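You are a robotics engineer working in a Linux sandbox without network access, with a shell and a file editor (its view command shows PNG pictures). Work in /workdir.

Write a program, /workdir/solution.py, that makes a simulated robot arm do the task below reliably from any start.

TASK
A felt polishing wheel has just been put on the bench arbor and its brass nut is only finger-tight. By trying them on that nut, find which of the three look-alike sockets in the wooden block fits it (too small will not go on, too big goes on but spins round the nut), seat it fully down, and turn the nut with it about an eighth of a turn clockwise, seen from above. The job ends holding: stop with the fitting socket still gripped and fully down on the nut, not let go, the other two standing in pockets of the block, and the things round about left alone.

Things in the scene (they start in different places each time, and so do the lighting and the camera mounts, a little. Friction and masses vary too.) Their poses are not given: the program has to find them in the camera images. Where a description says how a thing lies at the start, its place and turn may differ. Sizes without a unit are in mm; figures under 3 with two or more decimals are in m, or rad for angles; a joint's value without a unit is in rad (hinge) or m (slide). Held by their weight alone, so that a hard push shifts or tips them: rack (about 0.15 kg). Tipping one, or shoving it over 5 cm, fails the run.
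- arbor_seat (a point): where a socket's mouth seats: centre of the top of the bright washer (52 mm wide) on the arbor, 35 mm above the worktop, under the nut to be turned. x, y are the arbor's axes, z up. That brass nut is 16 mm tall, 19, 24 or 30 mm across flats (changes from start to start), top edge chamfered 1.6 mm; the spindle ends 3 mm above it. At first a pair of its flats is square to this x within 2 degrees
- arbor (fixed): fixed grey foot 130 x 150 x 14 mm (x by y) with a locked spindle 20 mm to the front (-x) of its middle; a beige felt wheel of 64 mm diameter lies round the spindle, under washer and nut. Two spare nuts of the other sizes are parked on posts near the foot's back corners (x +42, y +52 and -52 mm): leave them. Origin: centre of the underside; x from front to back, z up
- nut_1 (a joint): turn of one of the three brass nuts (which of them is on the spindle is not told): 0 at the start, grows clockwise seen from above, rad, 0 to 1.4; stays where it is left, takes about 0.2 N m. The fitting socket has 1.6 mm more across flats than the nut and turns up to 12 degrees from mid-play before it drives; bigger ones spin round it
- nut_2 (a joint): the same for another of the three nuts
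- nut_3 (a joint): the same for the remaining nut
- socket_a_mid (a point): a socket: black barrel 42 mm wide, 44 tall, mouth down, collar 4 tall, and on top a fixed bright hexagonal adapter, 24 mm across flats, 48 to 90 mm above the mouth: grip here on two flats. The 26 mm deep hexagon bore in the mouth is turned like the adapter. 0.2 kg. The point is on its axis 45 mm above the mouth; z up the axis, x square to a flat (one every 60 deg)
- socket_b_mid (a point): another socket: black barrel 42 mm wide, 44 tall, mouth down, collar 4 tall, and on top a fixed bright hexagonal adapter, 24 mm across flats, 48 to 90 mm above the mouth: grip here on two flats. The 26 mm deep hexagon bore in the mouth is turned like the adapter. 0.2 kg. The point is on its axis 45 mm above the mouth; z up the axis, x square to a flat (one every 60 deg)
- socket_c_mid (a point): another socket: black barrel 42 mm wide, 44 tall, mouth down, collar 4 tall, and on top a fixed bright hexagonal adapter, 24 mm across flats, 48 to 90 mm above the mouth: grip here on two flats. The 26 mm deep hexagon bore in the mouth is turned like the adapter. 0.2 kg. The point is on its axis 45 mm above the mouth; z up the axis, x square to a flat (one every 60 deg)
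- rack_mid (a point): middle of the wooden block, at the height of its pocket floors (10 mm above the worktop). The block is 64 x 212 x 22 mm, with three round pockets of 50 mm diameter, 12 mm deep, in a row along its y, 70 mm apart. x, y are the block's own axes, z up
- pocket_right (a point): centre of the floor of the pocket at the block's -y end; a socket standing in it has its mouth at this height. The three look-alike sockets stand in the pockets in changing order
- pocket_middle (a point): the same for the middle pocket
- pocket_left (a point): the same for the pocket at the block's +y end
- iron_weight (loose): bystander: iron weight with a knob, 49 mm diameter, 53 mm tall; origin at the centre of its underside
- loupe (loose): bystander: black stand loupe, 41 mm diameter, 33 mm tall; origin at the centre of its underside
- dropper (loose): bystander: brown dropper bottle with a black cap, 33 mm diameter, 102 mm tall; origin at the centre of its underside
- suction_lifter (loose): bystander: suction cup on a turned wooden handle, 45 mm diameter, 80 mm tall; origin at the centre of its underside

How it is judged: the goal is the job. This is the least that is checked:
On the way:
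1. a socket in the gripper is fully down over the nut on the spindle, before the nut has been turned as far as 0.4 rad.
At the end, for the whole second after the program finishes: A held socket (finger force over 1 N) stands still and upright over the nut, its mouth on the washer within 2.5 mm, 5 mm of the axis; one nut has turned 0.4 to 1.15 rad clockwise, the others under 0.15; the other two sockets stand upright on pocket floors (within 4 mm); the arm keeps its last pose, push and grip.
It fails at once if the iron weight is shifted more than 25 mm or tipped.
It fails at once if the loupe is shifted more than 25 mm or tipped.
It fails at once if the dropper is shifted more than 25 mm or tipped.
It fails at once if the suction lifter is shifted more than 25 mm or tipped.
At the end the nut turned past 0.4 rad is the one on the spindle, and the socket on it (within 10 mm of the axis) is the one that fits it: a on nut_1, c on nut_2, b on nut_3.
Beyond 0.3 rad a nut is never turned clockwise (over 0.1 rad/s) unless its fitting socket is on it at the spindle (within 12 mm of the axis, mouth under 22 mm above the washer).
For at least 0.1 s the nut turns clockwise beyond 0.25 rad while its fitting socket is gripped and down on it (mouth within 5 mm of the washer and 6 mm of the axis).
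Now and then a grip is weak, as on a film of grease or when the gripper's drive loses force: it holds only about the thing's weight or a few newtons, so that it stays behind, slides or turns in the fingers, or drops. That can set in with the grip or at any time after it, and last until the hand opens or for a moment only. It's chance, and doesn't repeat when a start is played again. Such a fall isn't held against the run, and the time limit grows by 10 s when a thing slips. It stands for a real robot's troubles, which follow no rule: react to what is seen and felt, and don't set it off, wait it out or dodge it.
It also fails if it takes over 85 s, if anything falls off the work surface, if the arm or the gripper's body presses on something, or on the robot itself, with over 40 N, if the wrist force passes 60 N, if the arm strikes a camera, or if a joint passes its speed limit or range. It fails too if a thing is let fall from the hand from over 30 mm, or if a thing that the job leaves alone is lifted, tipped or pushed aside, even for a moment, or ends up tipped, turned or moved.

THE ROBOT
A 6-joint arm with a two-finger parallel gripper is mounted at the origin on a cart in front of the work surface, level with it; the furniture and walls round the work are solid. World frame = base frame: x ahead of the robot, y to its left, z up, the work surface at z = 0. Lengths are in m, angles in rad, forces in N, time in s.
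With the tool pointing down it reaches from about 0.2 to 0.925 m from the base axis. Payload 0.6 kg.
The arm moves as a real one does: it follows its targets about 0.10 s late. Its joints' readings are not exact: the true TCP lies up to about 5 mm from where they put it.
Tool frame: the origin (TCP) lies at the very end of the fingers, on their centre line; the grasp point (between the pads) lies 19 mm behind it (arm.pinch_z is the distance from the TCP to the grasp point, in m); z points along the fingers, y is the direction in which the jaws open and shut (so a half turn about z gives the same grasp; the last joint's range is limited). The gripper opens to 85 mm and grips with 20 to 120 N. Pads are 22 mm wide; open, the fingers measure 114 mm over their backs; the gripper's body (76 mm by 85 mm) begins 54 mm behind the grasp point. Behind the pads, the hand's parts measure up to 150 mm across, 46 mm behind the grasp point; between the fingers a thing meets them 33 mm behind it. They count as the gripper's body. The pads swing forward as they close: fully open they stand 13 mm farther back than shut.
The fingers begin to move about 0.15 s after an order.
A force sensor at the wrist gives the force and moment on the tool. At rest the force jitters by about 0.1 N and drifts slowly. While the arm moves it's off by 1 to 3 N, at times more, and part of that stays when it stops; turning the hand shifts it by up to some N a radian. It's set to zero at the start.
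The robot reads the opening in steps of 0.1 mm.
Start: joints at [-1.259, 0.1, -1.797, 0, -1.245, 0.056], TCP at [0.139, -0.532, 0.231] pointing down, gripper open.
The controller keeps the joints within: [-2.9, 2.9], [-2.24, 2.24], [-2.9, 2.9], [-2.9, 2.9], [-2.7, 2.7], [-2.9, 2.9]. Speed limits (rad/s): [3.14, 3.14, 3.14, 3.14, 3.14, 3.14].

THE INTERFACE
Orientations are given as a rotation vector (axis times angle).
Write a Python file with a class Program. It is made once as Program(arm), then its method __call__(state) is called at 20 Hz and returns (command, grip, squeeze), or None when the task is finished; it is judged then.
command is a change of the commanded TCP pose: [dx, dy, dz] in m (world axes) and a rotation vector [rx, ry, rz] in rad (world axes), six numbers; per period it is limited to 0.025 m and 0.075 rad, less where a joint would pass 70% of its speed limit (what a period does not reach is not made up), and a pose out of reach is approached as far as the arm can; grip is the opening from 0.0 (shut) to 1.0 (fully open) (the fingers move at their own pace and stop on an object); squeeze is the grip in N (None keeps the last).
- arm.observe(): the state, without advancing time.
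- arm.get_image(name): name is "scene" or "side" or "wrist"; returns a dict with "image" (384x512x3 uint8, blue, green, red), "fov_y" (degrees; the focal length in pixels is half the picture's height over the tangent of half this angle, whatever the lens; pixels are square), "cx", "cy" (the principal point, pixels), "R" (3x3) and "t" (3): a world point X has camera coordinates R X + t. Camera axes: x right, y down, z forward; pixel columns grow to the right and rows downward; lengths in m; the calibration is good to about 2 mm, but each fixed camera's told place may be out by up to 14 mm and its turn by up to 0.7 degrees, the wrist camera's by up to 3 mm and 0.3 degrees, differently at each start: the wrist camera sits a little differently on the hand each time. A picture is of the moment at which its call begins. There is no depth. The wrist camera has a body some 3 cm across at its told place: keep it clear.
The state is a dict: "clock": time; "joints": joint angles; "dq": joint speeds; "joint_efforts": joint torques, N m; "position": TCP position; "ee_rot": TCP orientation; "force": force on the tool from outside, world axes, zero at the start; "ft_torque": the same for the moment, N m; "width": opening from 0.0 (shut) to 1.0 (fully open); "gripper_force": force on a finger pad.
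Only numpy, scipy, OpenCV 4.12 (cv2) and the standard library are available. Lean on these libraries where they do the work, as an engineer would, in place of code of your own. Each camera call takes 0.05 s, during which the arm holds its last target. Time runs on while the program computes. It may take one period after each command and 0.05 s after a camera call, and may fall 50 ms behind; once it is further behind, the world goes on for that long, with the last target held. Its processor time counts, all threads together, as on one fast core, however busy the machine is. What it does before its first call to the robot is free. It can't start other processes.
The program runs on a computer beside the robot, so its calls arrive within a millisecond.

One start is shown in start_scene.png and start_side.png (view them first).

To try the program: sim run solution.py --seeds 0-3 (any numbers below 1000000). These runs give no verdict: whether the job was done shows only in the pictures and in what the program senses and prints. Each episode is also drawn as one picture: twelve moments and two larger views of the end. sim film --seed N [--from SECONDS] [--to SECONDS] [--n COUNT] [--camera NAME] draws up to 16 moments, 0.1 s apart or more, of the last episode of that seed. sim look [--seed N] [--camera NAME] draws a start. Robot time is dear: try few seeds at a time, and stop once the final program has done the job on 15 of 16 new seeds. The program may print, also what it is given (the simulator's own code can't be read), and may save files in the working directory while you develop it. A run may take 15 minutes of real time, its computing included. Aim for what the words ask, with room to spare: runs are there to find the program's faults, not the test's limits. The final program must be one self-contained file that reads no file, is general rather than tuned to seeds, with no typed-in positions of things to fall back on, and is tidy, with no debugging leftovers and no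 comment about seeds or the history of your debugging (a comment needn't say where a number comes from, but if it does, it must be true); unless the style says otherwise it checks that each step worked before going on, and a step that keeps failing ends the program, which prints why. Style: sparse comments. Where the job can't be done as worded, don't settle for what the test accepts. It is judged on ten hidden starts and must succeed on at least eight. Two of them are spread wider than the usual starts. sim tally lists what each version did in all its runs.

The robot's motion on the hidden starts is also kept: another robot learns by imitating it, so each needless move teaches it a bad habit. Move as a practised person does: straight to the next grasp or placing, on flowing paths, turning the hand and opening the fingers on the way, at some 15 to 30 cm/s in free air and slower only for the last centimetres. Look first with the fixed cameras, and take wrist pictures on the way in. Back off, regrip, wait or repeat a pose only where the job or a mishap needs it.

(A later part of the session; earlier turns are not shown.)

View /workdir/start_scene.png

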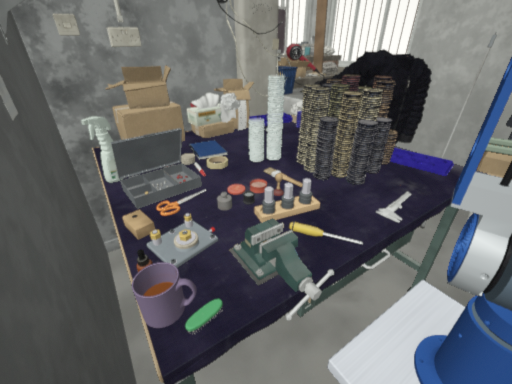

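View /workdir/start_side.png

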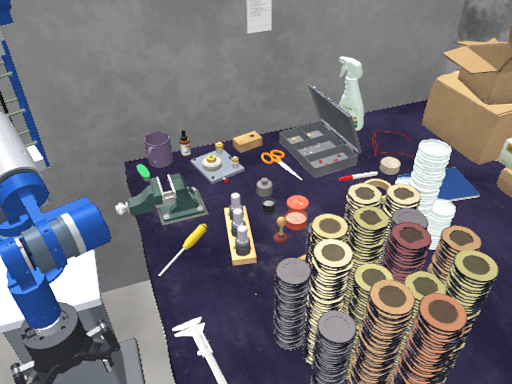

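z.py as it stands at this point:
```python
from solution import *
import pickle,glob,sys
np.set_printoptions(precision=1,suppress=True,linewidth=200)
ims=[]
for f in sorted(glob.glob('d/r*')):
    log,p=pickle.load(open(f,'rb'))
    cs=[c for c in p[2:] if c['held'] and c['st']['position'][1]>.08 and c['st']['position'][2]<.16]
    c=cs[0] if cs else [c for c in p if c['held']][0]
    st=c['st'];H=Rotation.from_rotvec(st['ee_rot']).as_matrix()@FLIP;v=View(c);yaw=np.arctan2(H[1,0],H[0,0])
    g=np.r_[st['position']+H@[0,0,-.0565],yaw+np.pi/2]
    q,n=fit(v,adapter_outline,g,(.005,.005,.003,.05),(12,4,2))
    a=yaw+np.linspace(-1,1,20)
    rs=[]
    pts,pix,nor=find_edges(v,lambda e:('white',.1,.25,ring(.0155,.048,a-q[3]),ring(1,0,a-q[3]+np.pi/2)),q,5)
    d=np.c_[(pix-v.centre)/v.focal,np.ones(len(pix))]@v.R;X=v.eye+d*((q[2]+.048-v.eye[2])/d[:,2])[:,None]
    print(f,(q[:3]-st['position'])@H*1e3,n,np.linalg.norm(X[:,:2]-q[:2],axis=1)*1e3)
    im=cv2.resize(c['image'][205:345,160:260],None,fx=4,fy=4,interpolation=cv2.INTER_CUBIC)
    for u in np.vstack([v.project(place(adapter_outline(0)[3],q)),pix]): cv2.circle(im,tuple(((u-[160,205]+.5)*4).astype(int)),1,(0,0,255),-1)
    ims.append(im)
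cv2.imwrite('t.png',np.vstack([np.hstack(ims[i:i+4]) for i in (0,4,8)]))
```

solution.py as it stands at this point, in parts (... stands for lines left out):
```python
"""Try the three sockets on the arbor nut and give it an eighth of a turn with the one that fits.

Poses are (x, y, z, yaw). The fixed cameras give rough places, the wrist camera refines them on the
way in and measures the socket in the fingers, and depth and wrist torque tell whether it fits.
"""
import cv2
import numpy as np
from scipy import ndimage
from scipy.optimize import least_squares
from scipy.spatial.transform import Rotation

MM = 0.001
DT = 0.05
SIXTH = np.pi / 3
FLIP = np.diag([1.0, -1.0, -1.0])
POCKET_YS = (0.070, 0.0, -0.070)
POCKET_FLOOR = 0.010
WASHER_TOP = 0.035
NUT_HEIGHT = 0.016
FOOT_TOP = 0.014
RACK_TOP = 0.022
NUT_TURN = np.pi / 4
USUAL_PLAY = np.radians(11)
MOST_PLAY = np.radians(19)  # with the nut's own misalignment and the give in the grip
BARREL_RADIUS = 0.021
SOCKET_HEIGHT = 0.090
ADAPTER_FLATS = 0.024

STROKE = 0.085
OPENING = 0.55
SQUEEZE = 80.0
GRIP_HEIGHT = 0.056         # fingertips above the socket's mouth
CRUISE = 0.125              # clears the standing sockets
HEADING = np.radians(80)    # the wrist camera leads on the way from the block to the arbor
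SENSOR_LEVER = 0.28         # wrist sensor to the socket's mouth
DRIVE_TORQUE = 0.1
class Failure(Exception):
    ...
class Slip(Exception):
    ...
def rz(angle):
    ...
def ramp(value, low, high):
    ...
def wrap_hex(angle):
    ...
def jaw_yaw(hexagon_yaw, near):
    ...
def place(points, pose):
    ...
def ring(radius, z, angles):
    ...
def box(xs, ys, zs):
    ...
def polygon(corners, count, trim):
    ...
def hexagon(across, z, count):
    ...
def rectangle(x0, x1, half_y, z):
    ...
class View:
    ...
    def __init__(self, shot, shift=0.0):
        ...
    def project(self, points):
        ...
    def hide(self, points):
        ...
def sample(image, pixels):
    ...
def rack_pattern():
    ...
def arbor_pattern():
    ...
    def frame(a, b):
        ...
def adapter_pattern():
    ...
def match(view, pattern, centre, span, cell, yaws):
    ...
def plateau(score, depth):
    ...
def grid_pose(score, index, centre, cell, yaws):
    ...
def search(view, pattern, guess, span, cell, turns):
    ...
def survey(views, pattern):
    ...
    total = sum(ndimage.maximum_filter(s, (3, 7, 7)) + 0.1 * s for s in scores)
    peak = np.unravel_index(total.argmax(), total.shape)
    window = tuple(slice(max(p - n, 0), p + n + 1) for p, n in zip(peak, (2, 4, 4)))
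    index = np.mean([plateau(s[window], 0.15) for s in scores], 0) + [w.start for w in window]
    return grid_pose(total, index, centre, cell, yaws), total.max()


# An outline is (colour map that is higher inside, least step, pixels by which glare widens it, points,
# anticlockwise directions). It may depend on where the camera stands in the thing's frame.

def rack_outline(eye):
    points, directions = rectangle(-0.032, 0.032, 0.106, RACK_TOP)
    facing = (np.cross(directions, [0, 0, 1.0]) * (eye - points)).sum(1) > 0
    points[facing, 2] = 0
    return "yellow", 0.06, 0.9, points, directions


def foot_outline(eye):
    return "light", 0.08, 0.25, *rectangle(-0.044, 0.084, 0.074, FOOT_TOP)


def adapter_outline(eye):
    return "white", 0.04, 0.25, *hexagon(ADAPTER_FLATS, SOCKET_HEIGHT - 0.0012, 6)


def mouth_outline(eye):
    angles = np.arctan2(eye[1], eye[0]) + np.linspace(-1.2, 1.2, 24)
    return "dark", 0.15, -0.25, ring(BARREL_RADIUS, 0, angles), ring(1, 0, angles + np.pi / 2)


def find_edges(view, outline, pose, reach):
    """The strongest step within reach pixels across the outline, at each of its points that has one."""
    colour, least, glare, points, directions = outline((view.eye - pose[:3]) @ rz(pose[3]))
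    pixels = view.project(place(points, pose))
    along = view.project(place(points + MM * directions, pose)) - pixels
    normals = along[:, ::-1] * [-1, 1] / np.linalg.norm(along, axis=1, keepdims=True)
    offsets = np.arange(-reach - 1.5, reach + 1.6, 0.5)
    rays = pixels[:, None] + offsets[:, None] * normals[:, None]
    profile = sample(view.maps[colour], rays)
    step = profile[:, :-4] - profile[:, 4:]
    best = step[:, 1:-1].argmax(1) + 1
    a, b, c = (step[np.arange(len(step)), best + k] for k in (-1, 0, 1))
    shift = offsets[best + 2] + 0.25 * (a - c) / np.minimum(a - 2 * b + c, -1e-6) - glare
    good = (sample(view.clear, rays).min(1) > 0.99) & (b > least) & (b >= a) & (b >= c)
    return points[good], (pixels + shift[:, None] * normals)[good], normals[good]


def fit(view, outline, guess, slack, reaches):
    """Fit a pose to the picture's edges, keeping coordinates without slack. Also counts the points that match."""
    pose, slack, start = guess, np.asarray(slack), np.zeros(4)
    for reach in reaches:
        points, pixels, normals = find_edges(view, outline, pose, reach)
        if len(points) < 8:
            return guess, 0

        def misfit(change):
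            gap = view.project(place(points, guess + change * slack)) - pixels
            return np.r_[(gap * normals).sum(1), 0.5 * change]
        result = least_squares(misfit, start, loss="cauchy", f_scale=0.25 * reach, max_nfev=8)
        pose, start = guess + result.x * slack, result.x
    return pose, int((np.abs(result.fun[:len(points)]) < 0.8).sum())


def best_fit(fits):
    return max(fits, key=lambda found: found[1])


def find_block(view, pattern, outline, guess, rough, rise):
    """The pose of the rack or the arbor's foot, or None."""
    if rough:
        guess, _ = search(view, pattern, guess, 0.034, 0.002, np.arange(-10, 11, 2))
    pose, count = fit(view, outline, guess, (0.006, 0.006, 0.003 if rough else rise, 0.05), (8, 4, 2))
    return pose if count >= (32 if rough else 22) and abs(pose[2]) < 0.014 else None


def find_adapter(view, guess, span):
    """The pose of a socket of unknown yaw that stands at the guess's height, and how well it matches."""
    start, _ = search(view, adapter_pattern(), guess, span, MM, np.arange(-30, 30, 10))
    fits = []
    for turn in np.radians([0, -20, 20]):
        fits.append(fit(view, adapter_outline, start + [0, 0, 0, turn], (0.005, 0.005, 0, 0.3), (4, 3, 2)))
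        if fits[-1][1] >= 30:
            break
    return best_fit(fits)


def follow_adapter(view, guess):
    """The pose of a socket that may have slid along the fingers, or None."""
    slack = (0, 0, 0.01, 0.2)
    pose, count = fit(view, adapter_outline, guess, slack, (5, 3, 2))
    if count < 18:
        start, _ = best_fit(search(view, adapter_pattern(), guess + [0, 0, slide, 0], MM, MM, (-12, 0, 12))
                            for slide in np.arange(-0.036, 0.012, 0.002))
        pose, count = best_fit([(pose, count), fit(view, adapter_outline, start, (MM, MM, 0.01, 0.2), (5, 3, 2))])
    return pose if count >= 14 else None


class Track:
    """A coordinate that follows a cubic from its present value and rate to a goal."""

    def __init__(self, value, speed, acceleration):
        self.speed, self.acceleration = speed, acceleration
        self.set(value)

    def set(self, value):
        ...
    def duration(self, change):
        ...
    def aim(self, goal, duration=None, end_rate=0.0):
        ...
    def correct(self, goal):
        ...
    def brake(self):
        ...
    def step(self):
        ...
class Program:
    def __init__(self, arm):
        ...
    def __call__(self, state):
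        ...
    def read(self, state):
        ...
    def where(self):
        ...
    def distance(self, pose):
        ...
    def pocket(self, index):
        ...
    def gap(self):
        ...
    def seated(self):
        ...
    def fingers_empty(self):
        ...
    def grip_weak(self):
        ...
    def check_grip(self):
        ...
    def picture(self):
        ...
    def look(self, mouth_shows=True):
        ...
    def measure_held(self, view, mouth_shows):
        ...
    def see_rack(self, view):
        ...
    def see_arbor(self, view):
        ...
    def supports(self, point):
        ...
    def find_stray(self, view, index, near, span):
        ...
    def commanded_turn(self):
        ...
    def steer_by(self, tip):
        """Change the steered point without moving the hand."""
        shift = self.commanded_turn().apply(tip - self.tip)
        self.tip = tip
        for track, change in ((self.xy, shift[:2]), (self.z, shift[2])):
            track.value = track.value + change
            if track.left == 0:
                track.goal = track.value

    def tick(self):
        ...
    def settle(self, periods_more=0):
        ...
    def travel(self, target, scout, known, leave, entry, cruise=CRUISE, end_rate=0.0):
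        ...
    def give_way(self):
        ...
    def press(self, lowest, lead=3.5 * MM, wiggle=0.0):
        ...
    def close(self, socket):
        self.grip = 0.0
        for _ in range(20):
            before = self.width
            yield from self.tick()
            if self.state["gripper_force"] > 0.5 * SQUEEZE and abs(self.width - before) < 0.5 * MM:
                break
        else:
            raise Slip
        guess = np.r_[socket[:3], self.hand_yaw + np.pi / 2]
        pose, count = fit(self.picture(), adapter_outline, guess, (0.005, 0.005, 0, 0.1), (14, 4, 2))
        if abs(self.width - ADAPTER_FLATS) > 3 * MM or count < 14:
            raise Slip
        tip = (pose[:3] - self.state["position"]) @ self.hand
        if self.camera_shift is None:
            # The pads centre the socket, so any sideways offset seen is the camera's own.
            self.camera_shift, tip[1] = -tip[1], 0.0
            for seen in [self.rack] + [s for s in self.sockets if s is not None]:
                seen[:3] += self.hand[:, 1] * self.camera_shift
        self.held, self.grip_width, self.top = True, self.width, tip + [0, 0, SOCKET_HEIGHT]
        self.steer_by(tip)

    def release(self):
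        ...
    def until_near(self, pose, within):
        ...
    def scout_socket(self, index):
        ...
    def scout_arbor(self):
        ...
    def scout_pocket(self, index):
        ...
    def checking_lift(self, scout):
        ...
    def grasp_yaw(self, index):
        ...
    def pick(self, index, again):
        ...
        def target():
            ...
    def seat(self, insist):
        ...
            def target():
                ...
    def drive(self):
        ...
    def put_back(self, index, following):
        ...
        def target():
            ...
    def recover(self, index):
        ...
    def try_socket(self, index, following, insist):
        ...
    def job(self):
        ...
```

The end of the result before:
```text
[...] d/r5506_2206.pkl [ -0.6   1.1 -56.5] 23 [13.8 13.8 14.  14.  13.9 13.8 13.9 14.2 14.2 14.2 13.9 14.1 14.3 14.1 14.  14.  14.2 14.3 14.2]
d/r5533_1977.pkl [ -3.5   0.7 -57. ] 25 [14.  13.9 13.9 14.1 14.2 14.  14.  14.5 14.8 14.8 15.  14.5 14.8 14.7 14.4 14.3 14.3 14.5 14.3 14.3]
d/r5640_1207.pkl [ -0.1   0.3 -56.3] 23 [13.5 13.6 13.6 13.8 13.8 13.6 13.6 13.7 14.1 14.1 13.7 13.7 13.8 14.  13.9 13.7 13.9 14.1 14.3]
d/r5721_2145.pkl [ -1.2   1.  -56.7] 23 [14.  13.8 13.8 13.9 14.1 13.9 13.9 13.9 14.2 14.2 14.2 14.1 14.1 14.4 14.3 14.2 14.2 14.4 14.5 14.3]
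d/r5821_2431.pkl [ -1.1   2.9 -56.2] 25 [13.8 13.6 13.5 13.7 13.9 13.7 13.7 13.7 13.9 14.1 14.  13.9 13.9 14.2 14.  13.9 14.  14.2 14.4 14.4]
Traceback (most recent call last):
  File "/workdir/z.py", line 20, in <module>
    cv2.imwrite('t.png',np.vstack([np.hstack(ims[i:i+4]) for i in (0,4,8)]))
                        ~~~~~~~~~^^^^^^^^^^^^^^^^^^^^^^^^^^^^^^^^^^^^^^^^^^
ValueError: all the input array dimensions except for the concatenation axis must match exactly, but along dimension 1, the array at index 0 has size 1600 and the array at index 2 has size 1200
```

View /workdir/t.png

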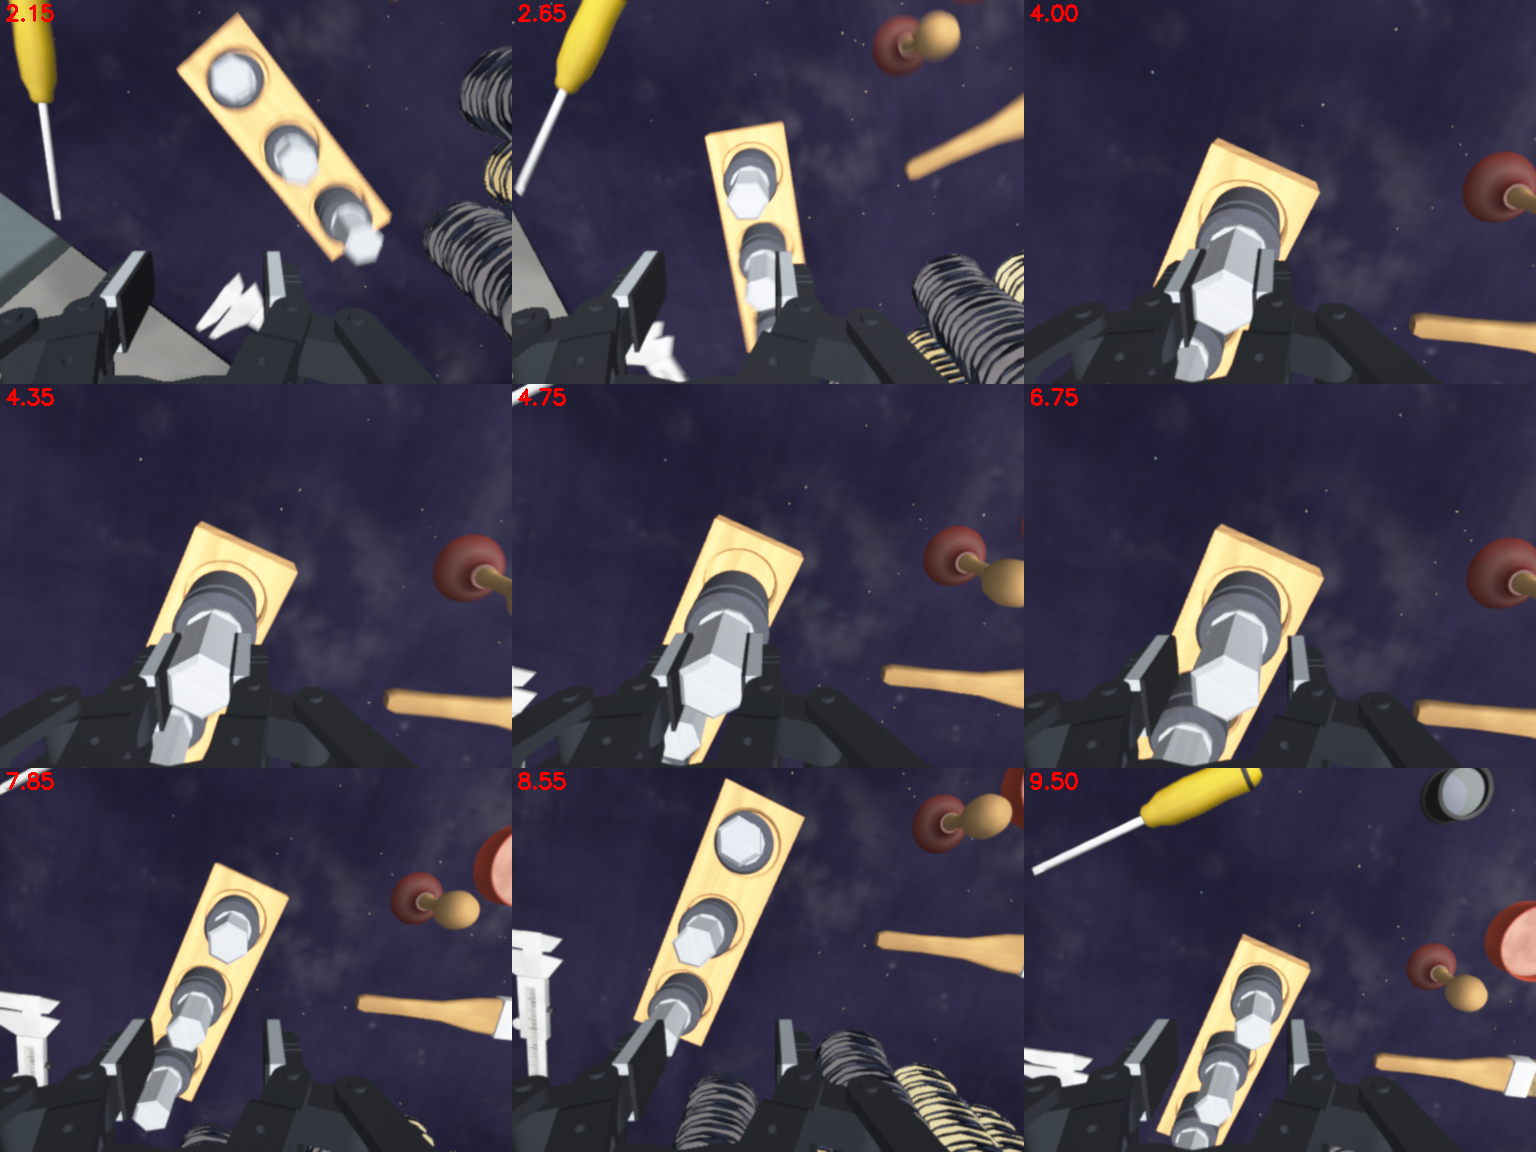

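```bash
cd /workdir; sed -i 's/^cv2.imwrite/ims.append(ims[0]*0)\ncv2.imwrite/' z.py; python3 z.py >/dev/null
```

View /workdir/t.png

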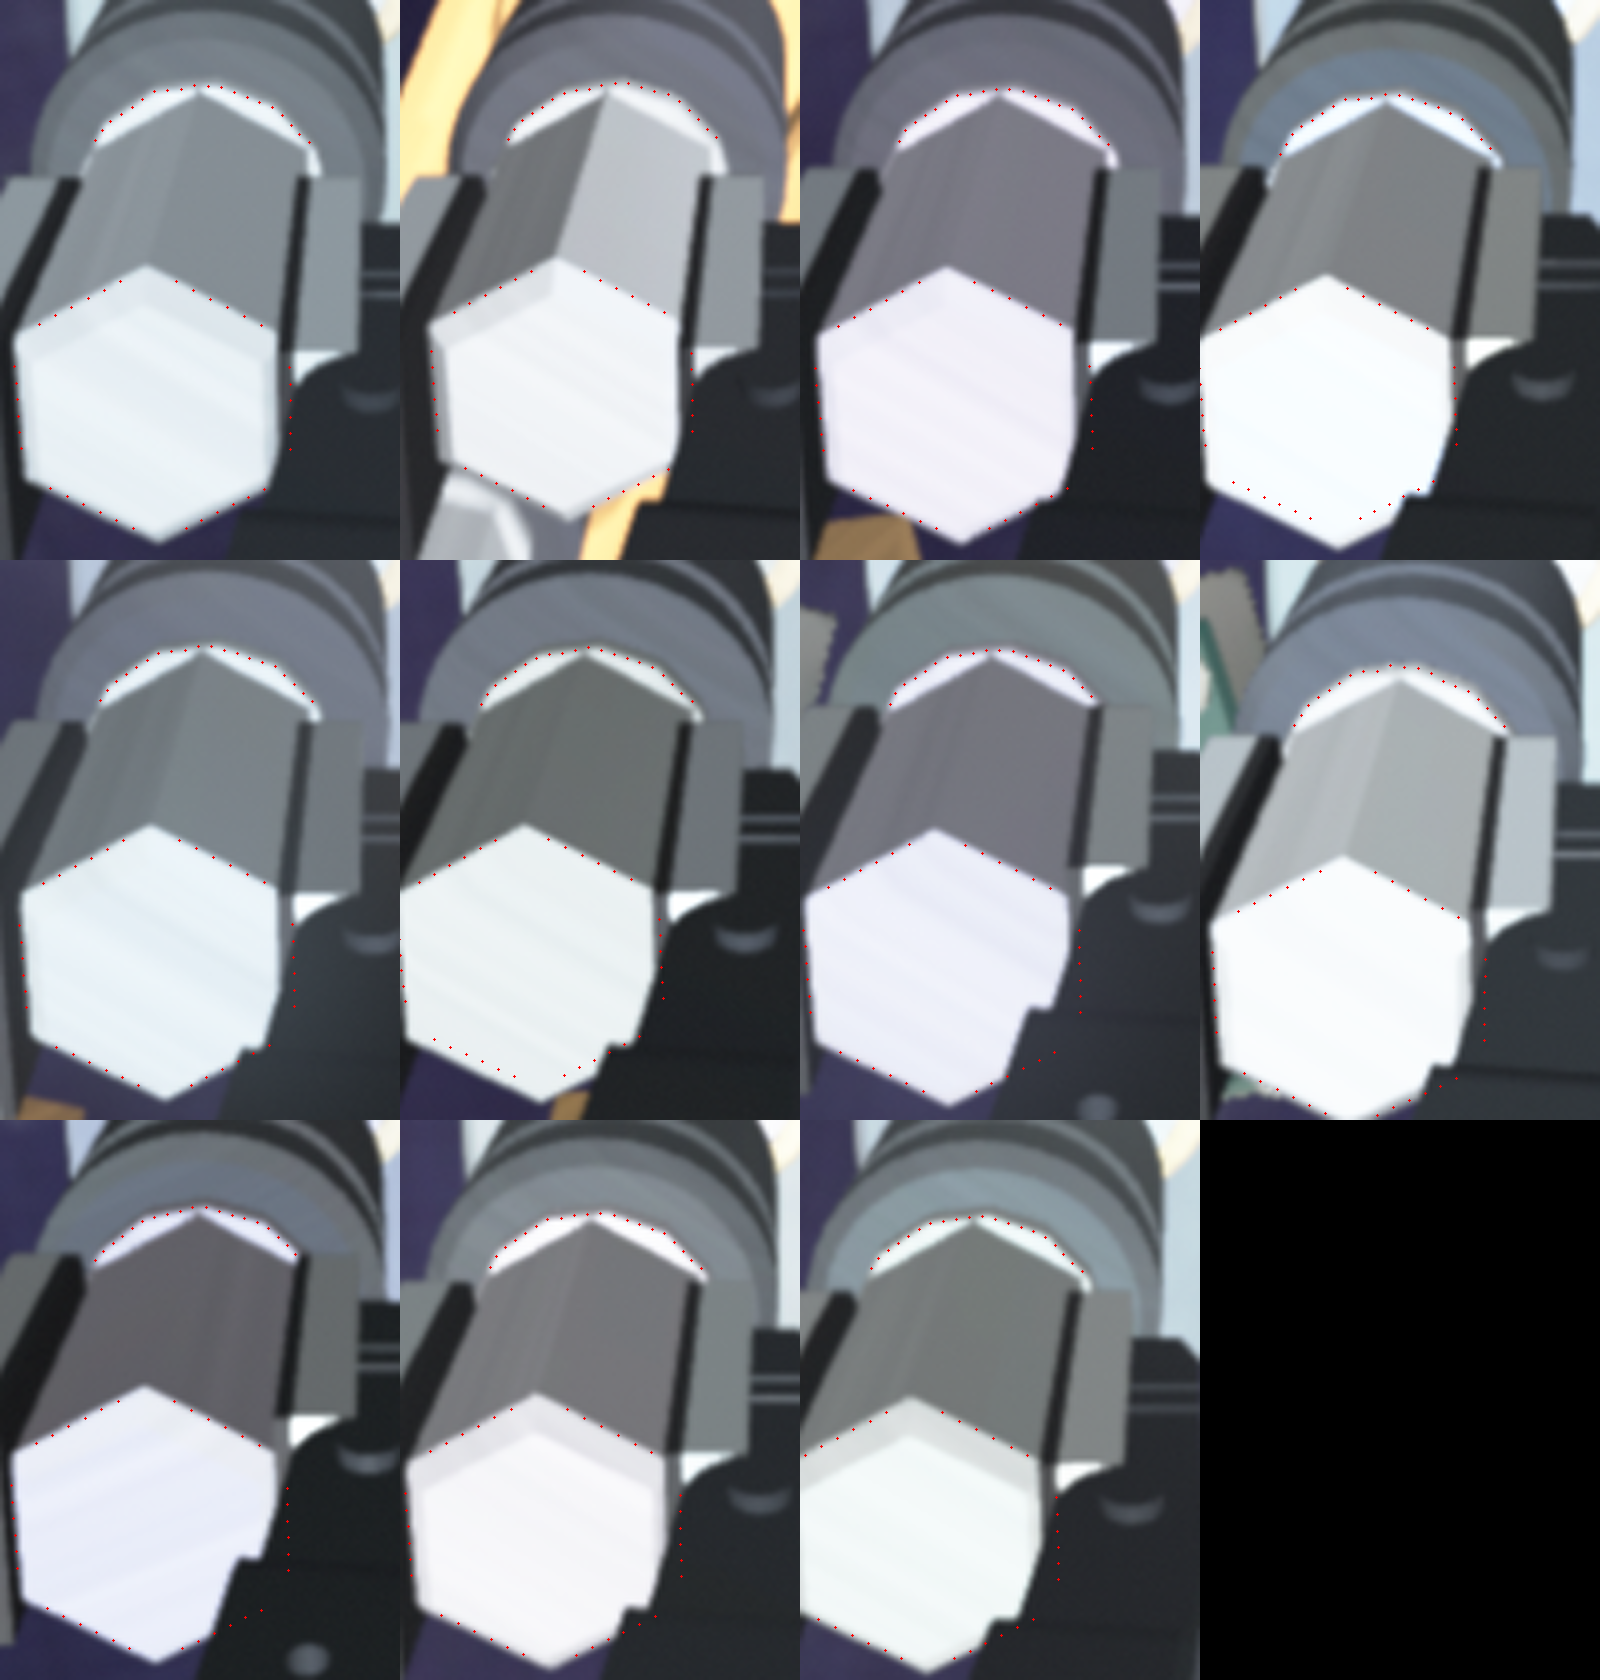

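```bash
cd /workdir; cat > ed.py <<'E'
s=open('solution.py').read()
def rep(a,b):
    global s
    assert s.count(a)==1,(s.count(a),a); s=s.replace(a,b)
def between(a,b,new):
    global s
    i=s.index(a); j=s.index(b,i) if b else len(s); s=s[:i]+new+s[j:]
between('def adapter_outline','def find_edges','''def near_arc(radius, z, eye, half_angle, count):
    angles = np.arctan2(eye[1], eye[0]) + np.linspace(-half_angle, half_angle, count)
    return ring(radius, z, angles), ring(1, 0, angles + np.pi / 2)


def adapter_outline(eye):
    """The hexagonal top and the near side of the collar."""
    top, collar = hexagon(ADAPTER_FLATS, SOCKET_HEIGHT - 0.0012, 6), near_arc(0.0142, 0.048, eye, 0.8, 12)
    return "white", 0.04, 0.25, np.vstack([top[0], collar[0]]), np.vstack([top[1], collar[1]])


def held_outline(eye):
    """The same without the part that the finger nearer the camera hides."""
    *style, points, directions = adapter_outline(eye)
    shows = (points[:, 0] > -0.005) | (points[:, 1] < -0.007)
    return *style, points[shows], directions[shows]


def mouth_outline(eye):
    return "dark", 0.15, -0.25, *near_arc(BARREL_RADIUS, 0, eye, 1.2, 24)


''')
between('def fit(','def best_fit','''def fit(view, outline, guess, slack, reaches):
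    """Fit a pose to the picture's edges, keeping coordinates without slack. Also counts the points that match."""
    pose, slack, change = guess, np.asarray(slack), np.zeros(4)
    for reach in reaches:
        points, pixels, normals = find_edges(view, outline, pose, reach)
        if len(points) < 8:
            return guess, 0

        def gaps(change):
            return ((view.project(place(points, guess + change * slack)) - pixels) * normals).sum(1)

        def misfit(change):
            gap, scale = gaps(change), 0.25 * reach
            return np.r_[np.sign(gap) * scale * np.sqrt(np.log1p((gap / scale) ** 2)), 0.5 * change]
        change = least_squares(misfit, change, method="lm", xtol=1e-3, ftol=1e-3).x
        pose = guess + change * slack
    return pose, int((np.abs(gaps(change)) < 0.8).sum())


''')
between('def find_adapter','class Track','''def find_adapter(view, guess, span):
    """The pose of a socket of unknown yaw that stands at the guess's height, and how many points match."""
    start, _ = search(view, adapter_pattern(), guess, span, MM, np.arange(-30, 30, 10))
    fits = []
    for turn in np.radians([0, -20, 20]):
        fits.append(fit(view, adapter_outline, start + [0, 0, 0, turn], (0.005, 0.005, 0, 0.3), (5, 3, 2)))
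        if fits[-1][1] >= 38:
            break
    return best_fit(fits)


def follow_adapter(view, guess):
    """The pose of a socket that may have slid along the fingers, or None."""
    slack = (0.2 * MM, 0.2 * MM, 0.01, 0.1)
    pose, count = fit(view, held_outline, guess, slack, (5, 3, 2))
    if count < 24:
        start, _ = best_fit(search(view, adapter_pattern(), guess + [0, 0, slide, 0], MM, MM, (-12, 0, 12))
                            for slide in np.arange(-0.036, 0.014, 0.002))
        pose, count = best_fit([(pose, count), fit(view, held_outline, start, slack, (6, 3, 2))])
    return pose if count >= 16 else None


''')
rep("fit(self.picture(), adapter_outline, guess,","fit(self.picture(), held_outline, guess,")
rep('''            track.value = track.value + change
            if track.left == 0:
                track.goal = track.value
''','''            track.value, track.goal = track.value + change, track.goal + change
''')
open('solution.py','w').write(s)
E
python3 ed.py; cat > b.py <<'E'
from solution import *
import pickle,glob,sys,time
np.set_printoptions(precision=1,suppress=True,linewidth=220)
U=np.array([1e3,1e3,1e3,57.3])
for f in sorted(glob.glob('d/r*')):
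    log,p=pickle.load(open(f,'rb'));print(f)
    r=survey([View(c) for c in p[:2]],rack_pattern())[0];r=find_block(View(p[2]),rack_pattern(),rack_outline,r,True,0)
    ref=None
    for i,c in enumerate(p[2:],2):
        st=c['st'];H=Rotation.from_rotvec(st['ee_rot']).as_matrix()@FLIP;v=View(c);yaw=np.arctan2(H[1,0],H[0,0]);P=st['position']
        if not c['held'] and st['width']>.4:
            if ref is None:
                t=time.time();o=[find_adapter(v,np.r_[place([0,y,.01],r),0],.006) for y in POCKET_YS]
                print('  stand',*[x for q,n in o for x in(np.r_[q[:2]*1e3,wrap_hex(q[3])*57.3],n)],'%.3f'%(time.time()-t))
        elif not c['held']:
            q,n=fit(v,held_outline,np.r_[P[:2],r[2]+.01,yaw+np.pi/2],(.005,.005,0,.1),(14,4,2));ref=(q[:3]-P)@H
            q2,n2=fit(v,held_outline,q,(.005,.005,.01,.1),(2,2))
            print('  close',ref*1e3,n,'free z',(q2[2]-q[2])*1e3//.1/10,end=' ')
            o=[]
            for c in p[i+1:]:
                if not c['held']:break
                st=c['st'];H=Rotation.from_rotvec(st['ee_rot']).as_matrix()@FLIP;v=View(c);yaw=np.arctan2(H[1,0],H[0,0]);P=st['position']
                q=follow_adapter(v,np.r_[P+H@ref,yaw+np.pi/2])
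                if q is None: o.append(None);continue
                n=fit(v,held_outline,q,(0,0,0,0),(2,))[1]
                m,k=fit(v,mouth_outline,q,(.01,.01,0,0),(14,4,2))
                o.append('%.1f/%d'%(((q[:3]-P)@H-ref)[2]*1e3,n)+(str((m-q)[:3]@H[:,:2]*1e3) if k>=18 and P[1]>.05 and P[2]>.12 else ''))
            print(*o)
E
python3 b.py
```

```text
d/r4869_1273.pkl
  stand [ 516.  -173.3   -5. ] 40 [ 498.7 -240.    25.5] 42 [ 481.  -308.8   -6.3] 48 0.026
  stand [ 516.2 -174.4   -2.6] 46 [ 499.1 -240.9   27. ] 48 [ 487.5 -303.7   -7.3] 0 0.018
  close [ -0.1   0.  -56.4] 32 free z -0.3 -0.4/27 0.1/32 0.2/31[-0.1  0.5] 0.1/35 0.1/34 -0.8/34 0.2/34 0.0/32
  close [  0.   -0.  -55.7] 32 free z -0.3 -0.3/28 0.1/35 0.1/35[-0.3  0.5] 9.8/27 8.4/31
d/r4991_2001.pkl
  stand [ 510.4 -186.6   -8.5] 22 [ 500.9 -251.2  -11.5] 24 [ 493.2 -320.    -1.7] 32 0.080
  stand [ 510.9 -186.9   11.9] 34 [ 501.5 -252.6  -26.5] 30 [ 487.6 -328.5   20. ] 0 0.072
  close [  0.2  -1.6 -56.9] 17 free z -6.0 -2.6/19 -2.7/26
d/r5133_1216.pkl
  stand [493.1 -71.6 -17.2] 45 [ 498.  -143.4   18.5] 48 [ 500.7 -212.9   -1.4] 48 0.022
  stand [492.8 -71.9 -17.4] 47 [ 497.5 -134.7  -15.8] 18 [ 502.5 -207.7   28.5] 9 0.056
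  close [ -0.6  -0.1 -56.9] 33 free z -0.7 -0.4/27 -0.1/34[-0.3  0.5] -0.3/32[-0.5  0.8] -0.3/29 -0.0/34
d/r5218_2397.pkl
  stand [ 501.6 -171.1   18.2] 47 [ 514.8 -240.3   -9.5] 47 [ 528.9 -308.7  -16.3] 41 0.025
  stand [ 500.5 -172.1   17.6] 47 [ 513.7 -240.8   17.5] 17 [ 523.4 -302.9  -29.3] 9 0.087
  close [ -1.2   1.9 -56.8] 28 free z -1.2 -0.4/29 -0.4/33 -0.2/36[-0.4 -0. ] -0.3/30 -0.1/29
d/r5318_1345.pkl
  stand [552.2 -71.3  15.3] 31 [ 548.1 -139.5   17.4] 39 [ 540.  -207.7   -7.2] 42 0.039
  stand [551.5 -71.7  15.9] 48 [ 547.4 -140.    18.3] 41 [ 533.2 -215.8   12.3] 0 0.020
  close [ -0.2  -0.3 -56.7] 29 free z -0.9 -0.5/28 -0.3/33 -0.3/31[-0.1  0.4] -0.3/30 -0.1/31
d/r5470_1754.pkl
  stand [572.4 -23.9  -8.6] 47 [560.9 -90.3  -9. ] 48 [ 548.9 -162.8  -25.3] 47 0.027
  stand [571.8 -25.   -8.8] 47 [560.2 -91.4  -8.8] 34 [ 550.6 -156.   -20. ] 0 0.039
  close [ -0.4   1.7 -56.7] 28 free z -0.8 -0.5/29 -0.0/29 -0.2/27[-0.6  0.3] -0.2/26 -0.1/28
d/r5506_2206.pkl
  stand [554.8 -19.9  11.4] 48 [553.9 -89.9   7. ] 46 [ 554.  -159.5   -0.2] 48 0.013
  stand [554.  -20.6  11.9] 48 [553.  -90.6   7.2] 38 [ 555.1 -163.4   -0.1] 0 0.011
  close [ -0.7   1.  -56.7] 35 free z -0.5 -0.3/32 0.0/36 0.0/37[-0.2  0.2] -0.3/33 -0.3/32 0.2/27 -0.1/34
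  close [ -0.    0.9 -56.1] 34 free z -0.6 -0.2/29 -0.0/35 0.0/36[-0.2  0.2] 0.0/35 -0.3/32 0.1/33 -0.2/36
  close [ -0.1   0.9 -56.1] 32 free z -0.7 -0.2/29 -0.1/36 -0.0/36[-0.2  0.3] -0.1/34 0.0/34
d/r5533_1977.pkl
  stand [558.7 -33.2 -15.1] 30 [ 556.5 -101.3    5. ] 41 [ 549.4 -169.3  -27.6] 48 0.034
  stand [558.6 -32.6 -15.9] 37 [ 556.4 -102.1    5.6] 44 [ 549.3 -169.6  -25.8] 36 0.045
  stand [558.5 -33.9 -17. ] 33 [552.7 -93.7  -5.8] 14 [ 544.8 -176.5    5.2] 0 0.034
  close [ -2.5   0.2 -55.4] 28 free z -2.0 -0.6/25 -0.3/31[-0.7  0.2] -0.3/29[-1.   0.3] -0.5/33 -0.9/32 -0.3/27 -0.7/33
  close [  0.6   0.1 -55.5] 26 free z -2.7 -2.4/28 -0.1/26 0.2/25[-0.8  0.4] -0.4/28 -0.8/32 -0.1/25 -0.2/29
  close [  0.6   0.1 -55.5] 30 free z -1.9 -0.7/29 -0.4/27 -0.4/28[-0.9  0.4] -0.8/32 -0.2/29
d/r5640_1207.pkl
  stand [561.4 -86.9  22.2] 47 [ 566.5 -158.9   11.2] 47 [ 565.5 -226.2    1.6] 48 0.028
  stand [560.7 -86.9  22.7] 47 [ 565.7 -158.8   11.7] 24 [ 565.2 -224.7   12.8] 8 0.060
  close [ -0.3   0.1 -56.5] 30 free z -0.8 -0.5/32 -0.1/33 -0.2/30[-0.4  0.4] -0.1/30 -0.1/30 -0.9/30 0.1/24 -0.2/33
  close [ -0.3   0.1 -56.1] 34 free z -0.8 -10.7/35
  close [ -0.3   0.1 -55.9] 34 free z -0.7 -0.2/30 -0.1/32 0.1/34[-0.1  0.1] -0.1/30 -0.1/29 -0.6/30 -0.1/30 -0.2/35
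  close [ -0.3   0.1 -56.1] 34 free z -0.6 -0.2/29 -0.0/32 0.1/35[-0.2  0.2] -0.2/33 0.2/35
d/r5721_2145.pkl
  stand [ 589.1 -116.9    8.5] 34 [ 571.4 -184.    16.4] 32 [ 555.1 -252.7   -4.5] 48 0.054
  stand [ 588.5 -117.2    9.2] 34 [ 570.6 -184.5   19.7] 47 [ 548.7 -257.6   20. ] 0 0.036
  close [ -0.7   0.7 -56.1] 29 free z -1.5 -0.8/29 -0.3/32 -0.2/32[-0.4  0.7] -0.4/29 -0.6/28 -0.5/30 -0.3/33
  close [ -0.1   0.5 -55.6] 29 free z -1.3 -0.5/33 -0.3/34 -0.2/35[-0.3  0.4] -0.4/33 -0.1/31
d/r5821_2431.pkl
  stand [589.  -12.    8.3] 47 [581.2 -81.1  10.3] 37 [ 573.6 -147.9   21.3] 48 0.047
  stand [588.4 -14.1   6.7] 43 [580.9 -83.1   9.5] 40 [ 567.  -154.     2.7] 0 0.023
  close [ -1.3   3.  -56.6] 33 free z -1.0 -0.5/30 -0.1/35 -0.1/34[-0.3  0.4] -0.2/32 -0.1/33
```

```bash
cd /workdir; cp solution.py s_prev.py; cat > ed.py <<'E'
s=open('solution.py').read()
def rep(a,b):
    global s
    assert s.count(a)==1,(s.count(a),a); s=s.replace(a,b)
def between(a,b,new):
    global s
    i=s.index(a); j=s.index(b,i) if b else len(s); s=s[:i]+new+s[j:]
between('# An outline is','def rack_outline','''class Outline(NamedTuple):
    """Edges of a thing as seen from an eye in its own frame."""
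    colour: str                 # the map that is higher inside
    least_step: float
    glare: float                # pixels by which the picture widens the thing
    points: np.ndarray
    directions: np.ndarray      # anticlockwise
    inner: np.ndarray = None    # a chamfer's other edge, which the light may pick out instead


''')
rep('import cv2\n','from typing import NamedTuple\n\nimport cv2\n')
rep('return "yellow", 0.06, 0.9, points, directions','return Outline("yellow", 0.06, 0.9, points, directions)')
rep('return "light", 0.08, 0.25, *rectangle(-0.044, 0.084, 0.074, FOOT_TOP)','return Outline("light", 0.08, 0.25, *rectangle(-0.044, 0.084, 0.074, FOOT_TOP))')
between('def adapter_outline','def fit(','''def adapter_outline(eye):
    """The hexagonal top and the near side of the collar."""
    top, top_directions = hexagon(ADAPTER_FLATS, SOCKET_HEIGHT - ADAPTER_CHAMFER, 6)
    inner = top + ADAPTER_CHAMFER * (np.cross([0, 0, 1.0], top_directions) + [0, 0, 1.0])
    collar, collar_directions = near_arc(0.0142, 0.048, eye, 0.8, 12)
    return Outline("white", 0.04, 0.25, np.vstack([top, collar]), np.vstack([top_directions, collar_directions]),
                   np.vstack([inner, collar]))


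def held_outline(eye):
    """The same without the part that the finger nearer the camera hides."""
    whole = adapter_outline(eye)
    shows = (whole.points[:, 0] > -0.005) | (whole.points[:, 1] < -0.007)
    return whole._replace(points=whole.points[shows], directions=whole.directions[shows], inner=whole.inner[shows])


def mouth_outline(eye):
    return Outline("dark", 0.15, -0.25, *near_arc(BARREL_RADIUS, 0, eye, 1.2, 24))


def find_edges(view, outline_from, pose, reach):
    """The strongest step within reach pixels across the outline, at each of its points that has one."""
    outline = outline_from((view.eye - pose[:3]) @ rz(pose[3]))
    pixels = view.project(place(outline.points, pose))
    along = view.project(place(outline.points + MM * outline.directions, pose)) - pixels
    normals = along[:, ::-1] * [-1, 1] / np.linalg.norm(along, axis=1, keepdims=True)
    offsets = np.arange(-reach - 1.5, reach + 1.6, 0.5)
    rays = pixels[:, None] + offsets[:, None] * normals[:, None]
    profile = sample(view.maps[outline.colour], rays)
    step = profile[:, :-4] - profile[:, 4:]
    best = step[:, 1:-1].argmax(1) + 1
    a, b, c = (step[np.arange(len(step)), best + k] for k in (-1, 0, 1))
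    shift = offsets[best + 2] + 0.25 * (a - c) / np.minimum(a - 2 * b + c, -1e-6) - outline.glare
    good = (sample(view.clear, rays).min(1) > 0.99) & (b > outline.least_step) & (b >= a) & (b >= c)
    points = np.stack([outline.points] if outline.inner is None else [outline.points, outline.inner])
    return points[:, good], (pixels + shift[:, None] * normals)[good], normals[good]


''')
rep("if len(points) < 8:","if len(pixels) < 8:")
rep("""            return ((view.project(place(points, guess + change * slack)) - pixels) * normals).sum(1)
""","""            each = ((view.project(place(points, guess + change * slack)) - pixels) * normals).sum(2)
            return np.choose(np.abs(each).argmin(0), each)
""")
rep("ADAPTER_FLATS = 0.024\n","ADAPTER_FLATS = 0.024\nADAPTER_CHAMFER = 0.0015\n")
open('solution.py','w').write(s)
E
python3 ed.py; python3 b.py; python3 - <<'E'
from solution import *
import pickle
log,p=pickle.load(open('d/r4991_2001.pkl','rb'));ims=[]
r=survey([View(c) for c in p[:2]],rack_pattern())[0];r=find_block(View(p[2]),rack_pattern(),rack_outline,r,True,0);print(r)
for i in (2,3,4,7):
    c=p[i];v=View(c);q,n=find_adapter(v,np.r_[place([0,.07,.01],r),0],.006);print(q,n)
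    u=v.project(place([0,0,.075],q)).round();im=cv2.resize(cv2.getRectSubPix(c['image'],(131,131),tuple(map(float,u))),None,fx=3,fy=3,interpolation=cv2.INTER_CUBIC)
    for w in v.project(place(adapter_outline((v.eye-q[:3])@rz(q[3])).points,q)): cv2.circle(im,tuple(((w-u+65.5)*3).astype(int)),1,(0,0,255),-1)
    ims.append(im)
cv2.imwrite('t.png',np.hstack(ims))
E
```

View /workdir/t.png

```text
d/r4869_1273.pkl
  stand [ 516.  -173.3   -4.8] 42 [ 498.7 -240.    25.9] 40 [ 480.9 -308.9   -6.5] 48 0.031
  stand [ 516.2 -174.4   -2.8] 46 [ 499.  -241.   -29.7] 40 [ 487.5 -303.7   -7.3] 0 0.023
  close [ -0.2   0.1 -56.4] 34 free z 0.2 0.2/29 0.3/34 0.4/32[-0.   0.4] 0.3/36 0.3/35 -0.7/32 0.5/35 0.2/33
  close [ -0.1   0.  -55.7] 35 free z 0.2 0.5/30 0.3/37 0.2/37[-0.2  0.5] 9.2/35 8.6/35
d/r4991_2001.pkl
  stand [ 510.5 -186.5   13.1] 22 [ 500.8 -251.2  -22.7] 28 [ 493.2 -320.2   -1.5] 34 0.101
  stand [ 511.  -187.2   18.6] 40 [ 500.5 -252.6   28.2] 32 [ 487.6 -328.5   20. ] 0 0.082
  close [  0.4  -0.5 -56.9] 20 free z -4.3 -2.5/25 -1.2/24
d/r5133_1216.pkl
  stand [493.1 -71.6 -17.3] 45 [ 498.  -143.5   18.5] 48 [ 500.6 -213.    -1.4] 48 0.016
  stand [492.8 -72.  -17.4] 47 [ 498.2 -134.5   -9.7] 19 [ 502.2 -208.4   28. ] 10 0.036
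  close [ -0.8   0.  -56.9] 35 free z -0.1 0.0/27 0.1/33[-0.3  0.5] -0.2/33[-0.4  0.7] -0.2/32 0.1/33
d/r5218_2397.pkl
  stand [ 501.6 -171.1   18.1] 47 [ 514.8 -240.4   -9.4] 46 [ 528.9 -308.8  -16.3] 41 0.028
  stand [ 500.5 -172.1   17. ] 47 [ 511.4 -240.4   26.4] 13 [ 524.3 -301.5   27.9] 10 0.193
  close [ -1.4   2.1 -56.8] 31 free z -0.6 0.3/37 -0.2/34 -0.0/33[-0.3 -0.1] -0.2/31 0.0/31
d/r5318_1345.pkl
  stand [552.1 -71.4  15.4] 33 [ 548.1 -139.5   17.2] 39 [ 540.1 -207.8   -7. ] 41 0.051
  stand [551.5 -71.8  16. ] 48 [ 547.3 -140.1   17.5] 43 [ 533.2 -215.8   12.3] 0 0.027
  close [ -0.3  -0.2 -56.7] 31 free z -0.4 0.2/29 -0.0/32 -0.1/32[0.  0.4] -0.0/31 0.2/31
d/r5470_1754.pkl
  stand [572.4 -23.9  -8.7] 47 [560.8 -90.4  -9. ] 48 [ 548.9 -162.9  -23.5] 43 0.052
  stand [571.8 -25.1  -9. ] 47 [560.1 -91.4  -7.5] 34 [ 550.6 -156.   -20. ] 0 0.107
  close [ -0.6   1.8 -56.7] 33 free z -0.4 -0.4/31 0.1/32 -0.1/34[-0.4  0.2] -0.1/32 -0.0/32
d/r5506_2206.pkl
  stand [554.8 -19.8  11.4] 48 [553.9 -89.9   7.2] 46 [ 554.  -159.6   -0.3] 48 0.017
  stand [554.  -20.7  11.9] 48 [553.  -90.7   7.2] 41 [ 555.1 -163.4   -0.1] 0 0.015
  close [ -0.8   1.1 -56.7] 37 free z 0.1 0.5/29 0.2/37 0.2/37[-0.1  0.2] -0.2/35 0.2/26 0.3/34 0.0/37
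  close [ -0.2   1.  -56.1] 34 free z -0.1 0.7/28 0.2/36 0.2/35[-0.1  0.1] 0.1/37 0.0/29 0.2/36 -0.0/37
  close [ -0.3   1.  -56.1] 34 free z -0.1 0.0/31 0.1/37 0.1/36[-0.1  0.3] -0.0/36 0.2/36
d/r5533_1977.pkl
  stand [558.6 -33.2 -15.5] 35 [ 556.5 -101.9    5.3] 41 [ 549.4 -169.5  -27.6] 47 0.056
  stand [558.6 -33.4 -15.1] 38 [ 556.3 -102.2    4.5] 47 [ 549.2 -169.8  -26.3] 36 0.076
  stand [558.5 -33.8 -17.7] 43 [553.8 -94.1 -16.9] 18 [ 544.8 -176.5    5.2] 0 0.063
  close [ -2.7   0.7 -55.4] 29 free z -0.1 -0.3/30 -0.4/31[-0.5 -0. ] 0.0/30[-0.9 -0.1] -0.6/34 -0.6/32 -0.4/33 -0.4/32
  close [  0.3   0.3 -55.5] 32 free z -1.7 -0.4/31 -0.3/33 0.0/31[-0.5  0.2] -0.2/33 -0.9/34 -0.1/29 -0.4/30
  close [  0.3   0.7 -55.5] 30 free z -0.5 -0.3/33 0.0/31 0.2/29[-0.8 -0.1] -0.2/31 0.1/29
d/r5640_1207.pkl
  stand [561.4 -86.9  22.4] 47 [ 566.5 -159.    11.2] 47 [ 565.5 -226.3    1.7] 48 0.031
  stand [560.6 -87.   22.5] 47 [ 566.5 -158.9   19. ] 20 [ 565.  -224.4   28.7] 10 0.088
  close [ -0.5   0.2 -56.5] 33 free z -0.3 -0.4/35 0.1/34 -0.1/34[-0.3  0.3] 0.0/33 0.0/34 -0.9/31 0.1/26 -0.1/35
  close [ -0.5   0.2 -56.1] 36 free z -0.2 -8.9/37
  close [ -0.4   0.2 -55.9] 35 free z -0.1 0.0/32 0.1/35 0.3/36[-0.1 -0. ] 0.1/34 0.1/35 -0.4/36 0.1/31 0.0/36
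  close [ -0.4   0.2 -56.1] 35 free z 0.0 0.1/30 0.2/36 0.3/36[-0.1  0.2] -0.1/35 0.5/36
d/r5721_2145.pkl
  stand [ 589.1 -116.8    8.6] 35 [ 571.2 -184.1   20.2] 36 [ 555.1 -252.8   -4.6] 48 0.102
  stand [ 588.3 -117.4    7.7] 36 [ 570.6 -184.6   19.6] 48 [ 548.7 -257.6   20. ] 0 0.057
  close [ -0.9   0.9 -56.1] 31 free z -1.0 -0.0/29 -0.1/31 -0.0/31[-0.3  0.5] -0.3/35 0.1/28 -0.4/35 -0.2/31
  close [ -0.2   0.6 -55.6] 35 free z -0.7 -0.3/34 -0.2/37 0.0/37[-0.2  0.3] -0.1/36 0.1/36
d/r5821_2431.pkl
  stand [589.  -12.    7.9] 47 [581.1 -81.3  11.4] 42 [ 573.6 -148.    21.2] 48 0.035
  stand [588.4 -14.2   6.5] 45 [580.9 -83.3  10.3] 44 [ 567.  -154.     2.7] 0 0.026
  close [ -1.5   3.1 -56.6] 36 free z -0.5 0.2/28 0.1/37 0.1/36[-0.1  0.3] -0.1/36 -0.0/36
[ 0.50041122 -0.25427441  0.00141987 -0.13367956]
[ 0.51053031 -0.18651609  0.01141987  0.22920205] 22
[ 0.51102342 -0.1872433   0.01141987  0.32528456] 40
[ 0.5116832  -0.1859763   0.01141987  0.25045513] 22
[ 0.50952194 -0.18547617  0.01141987  0.2898775 ] 26
```

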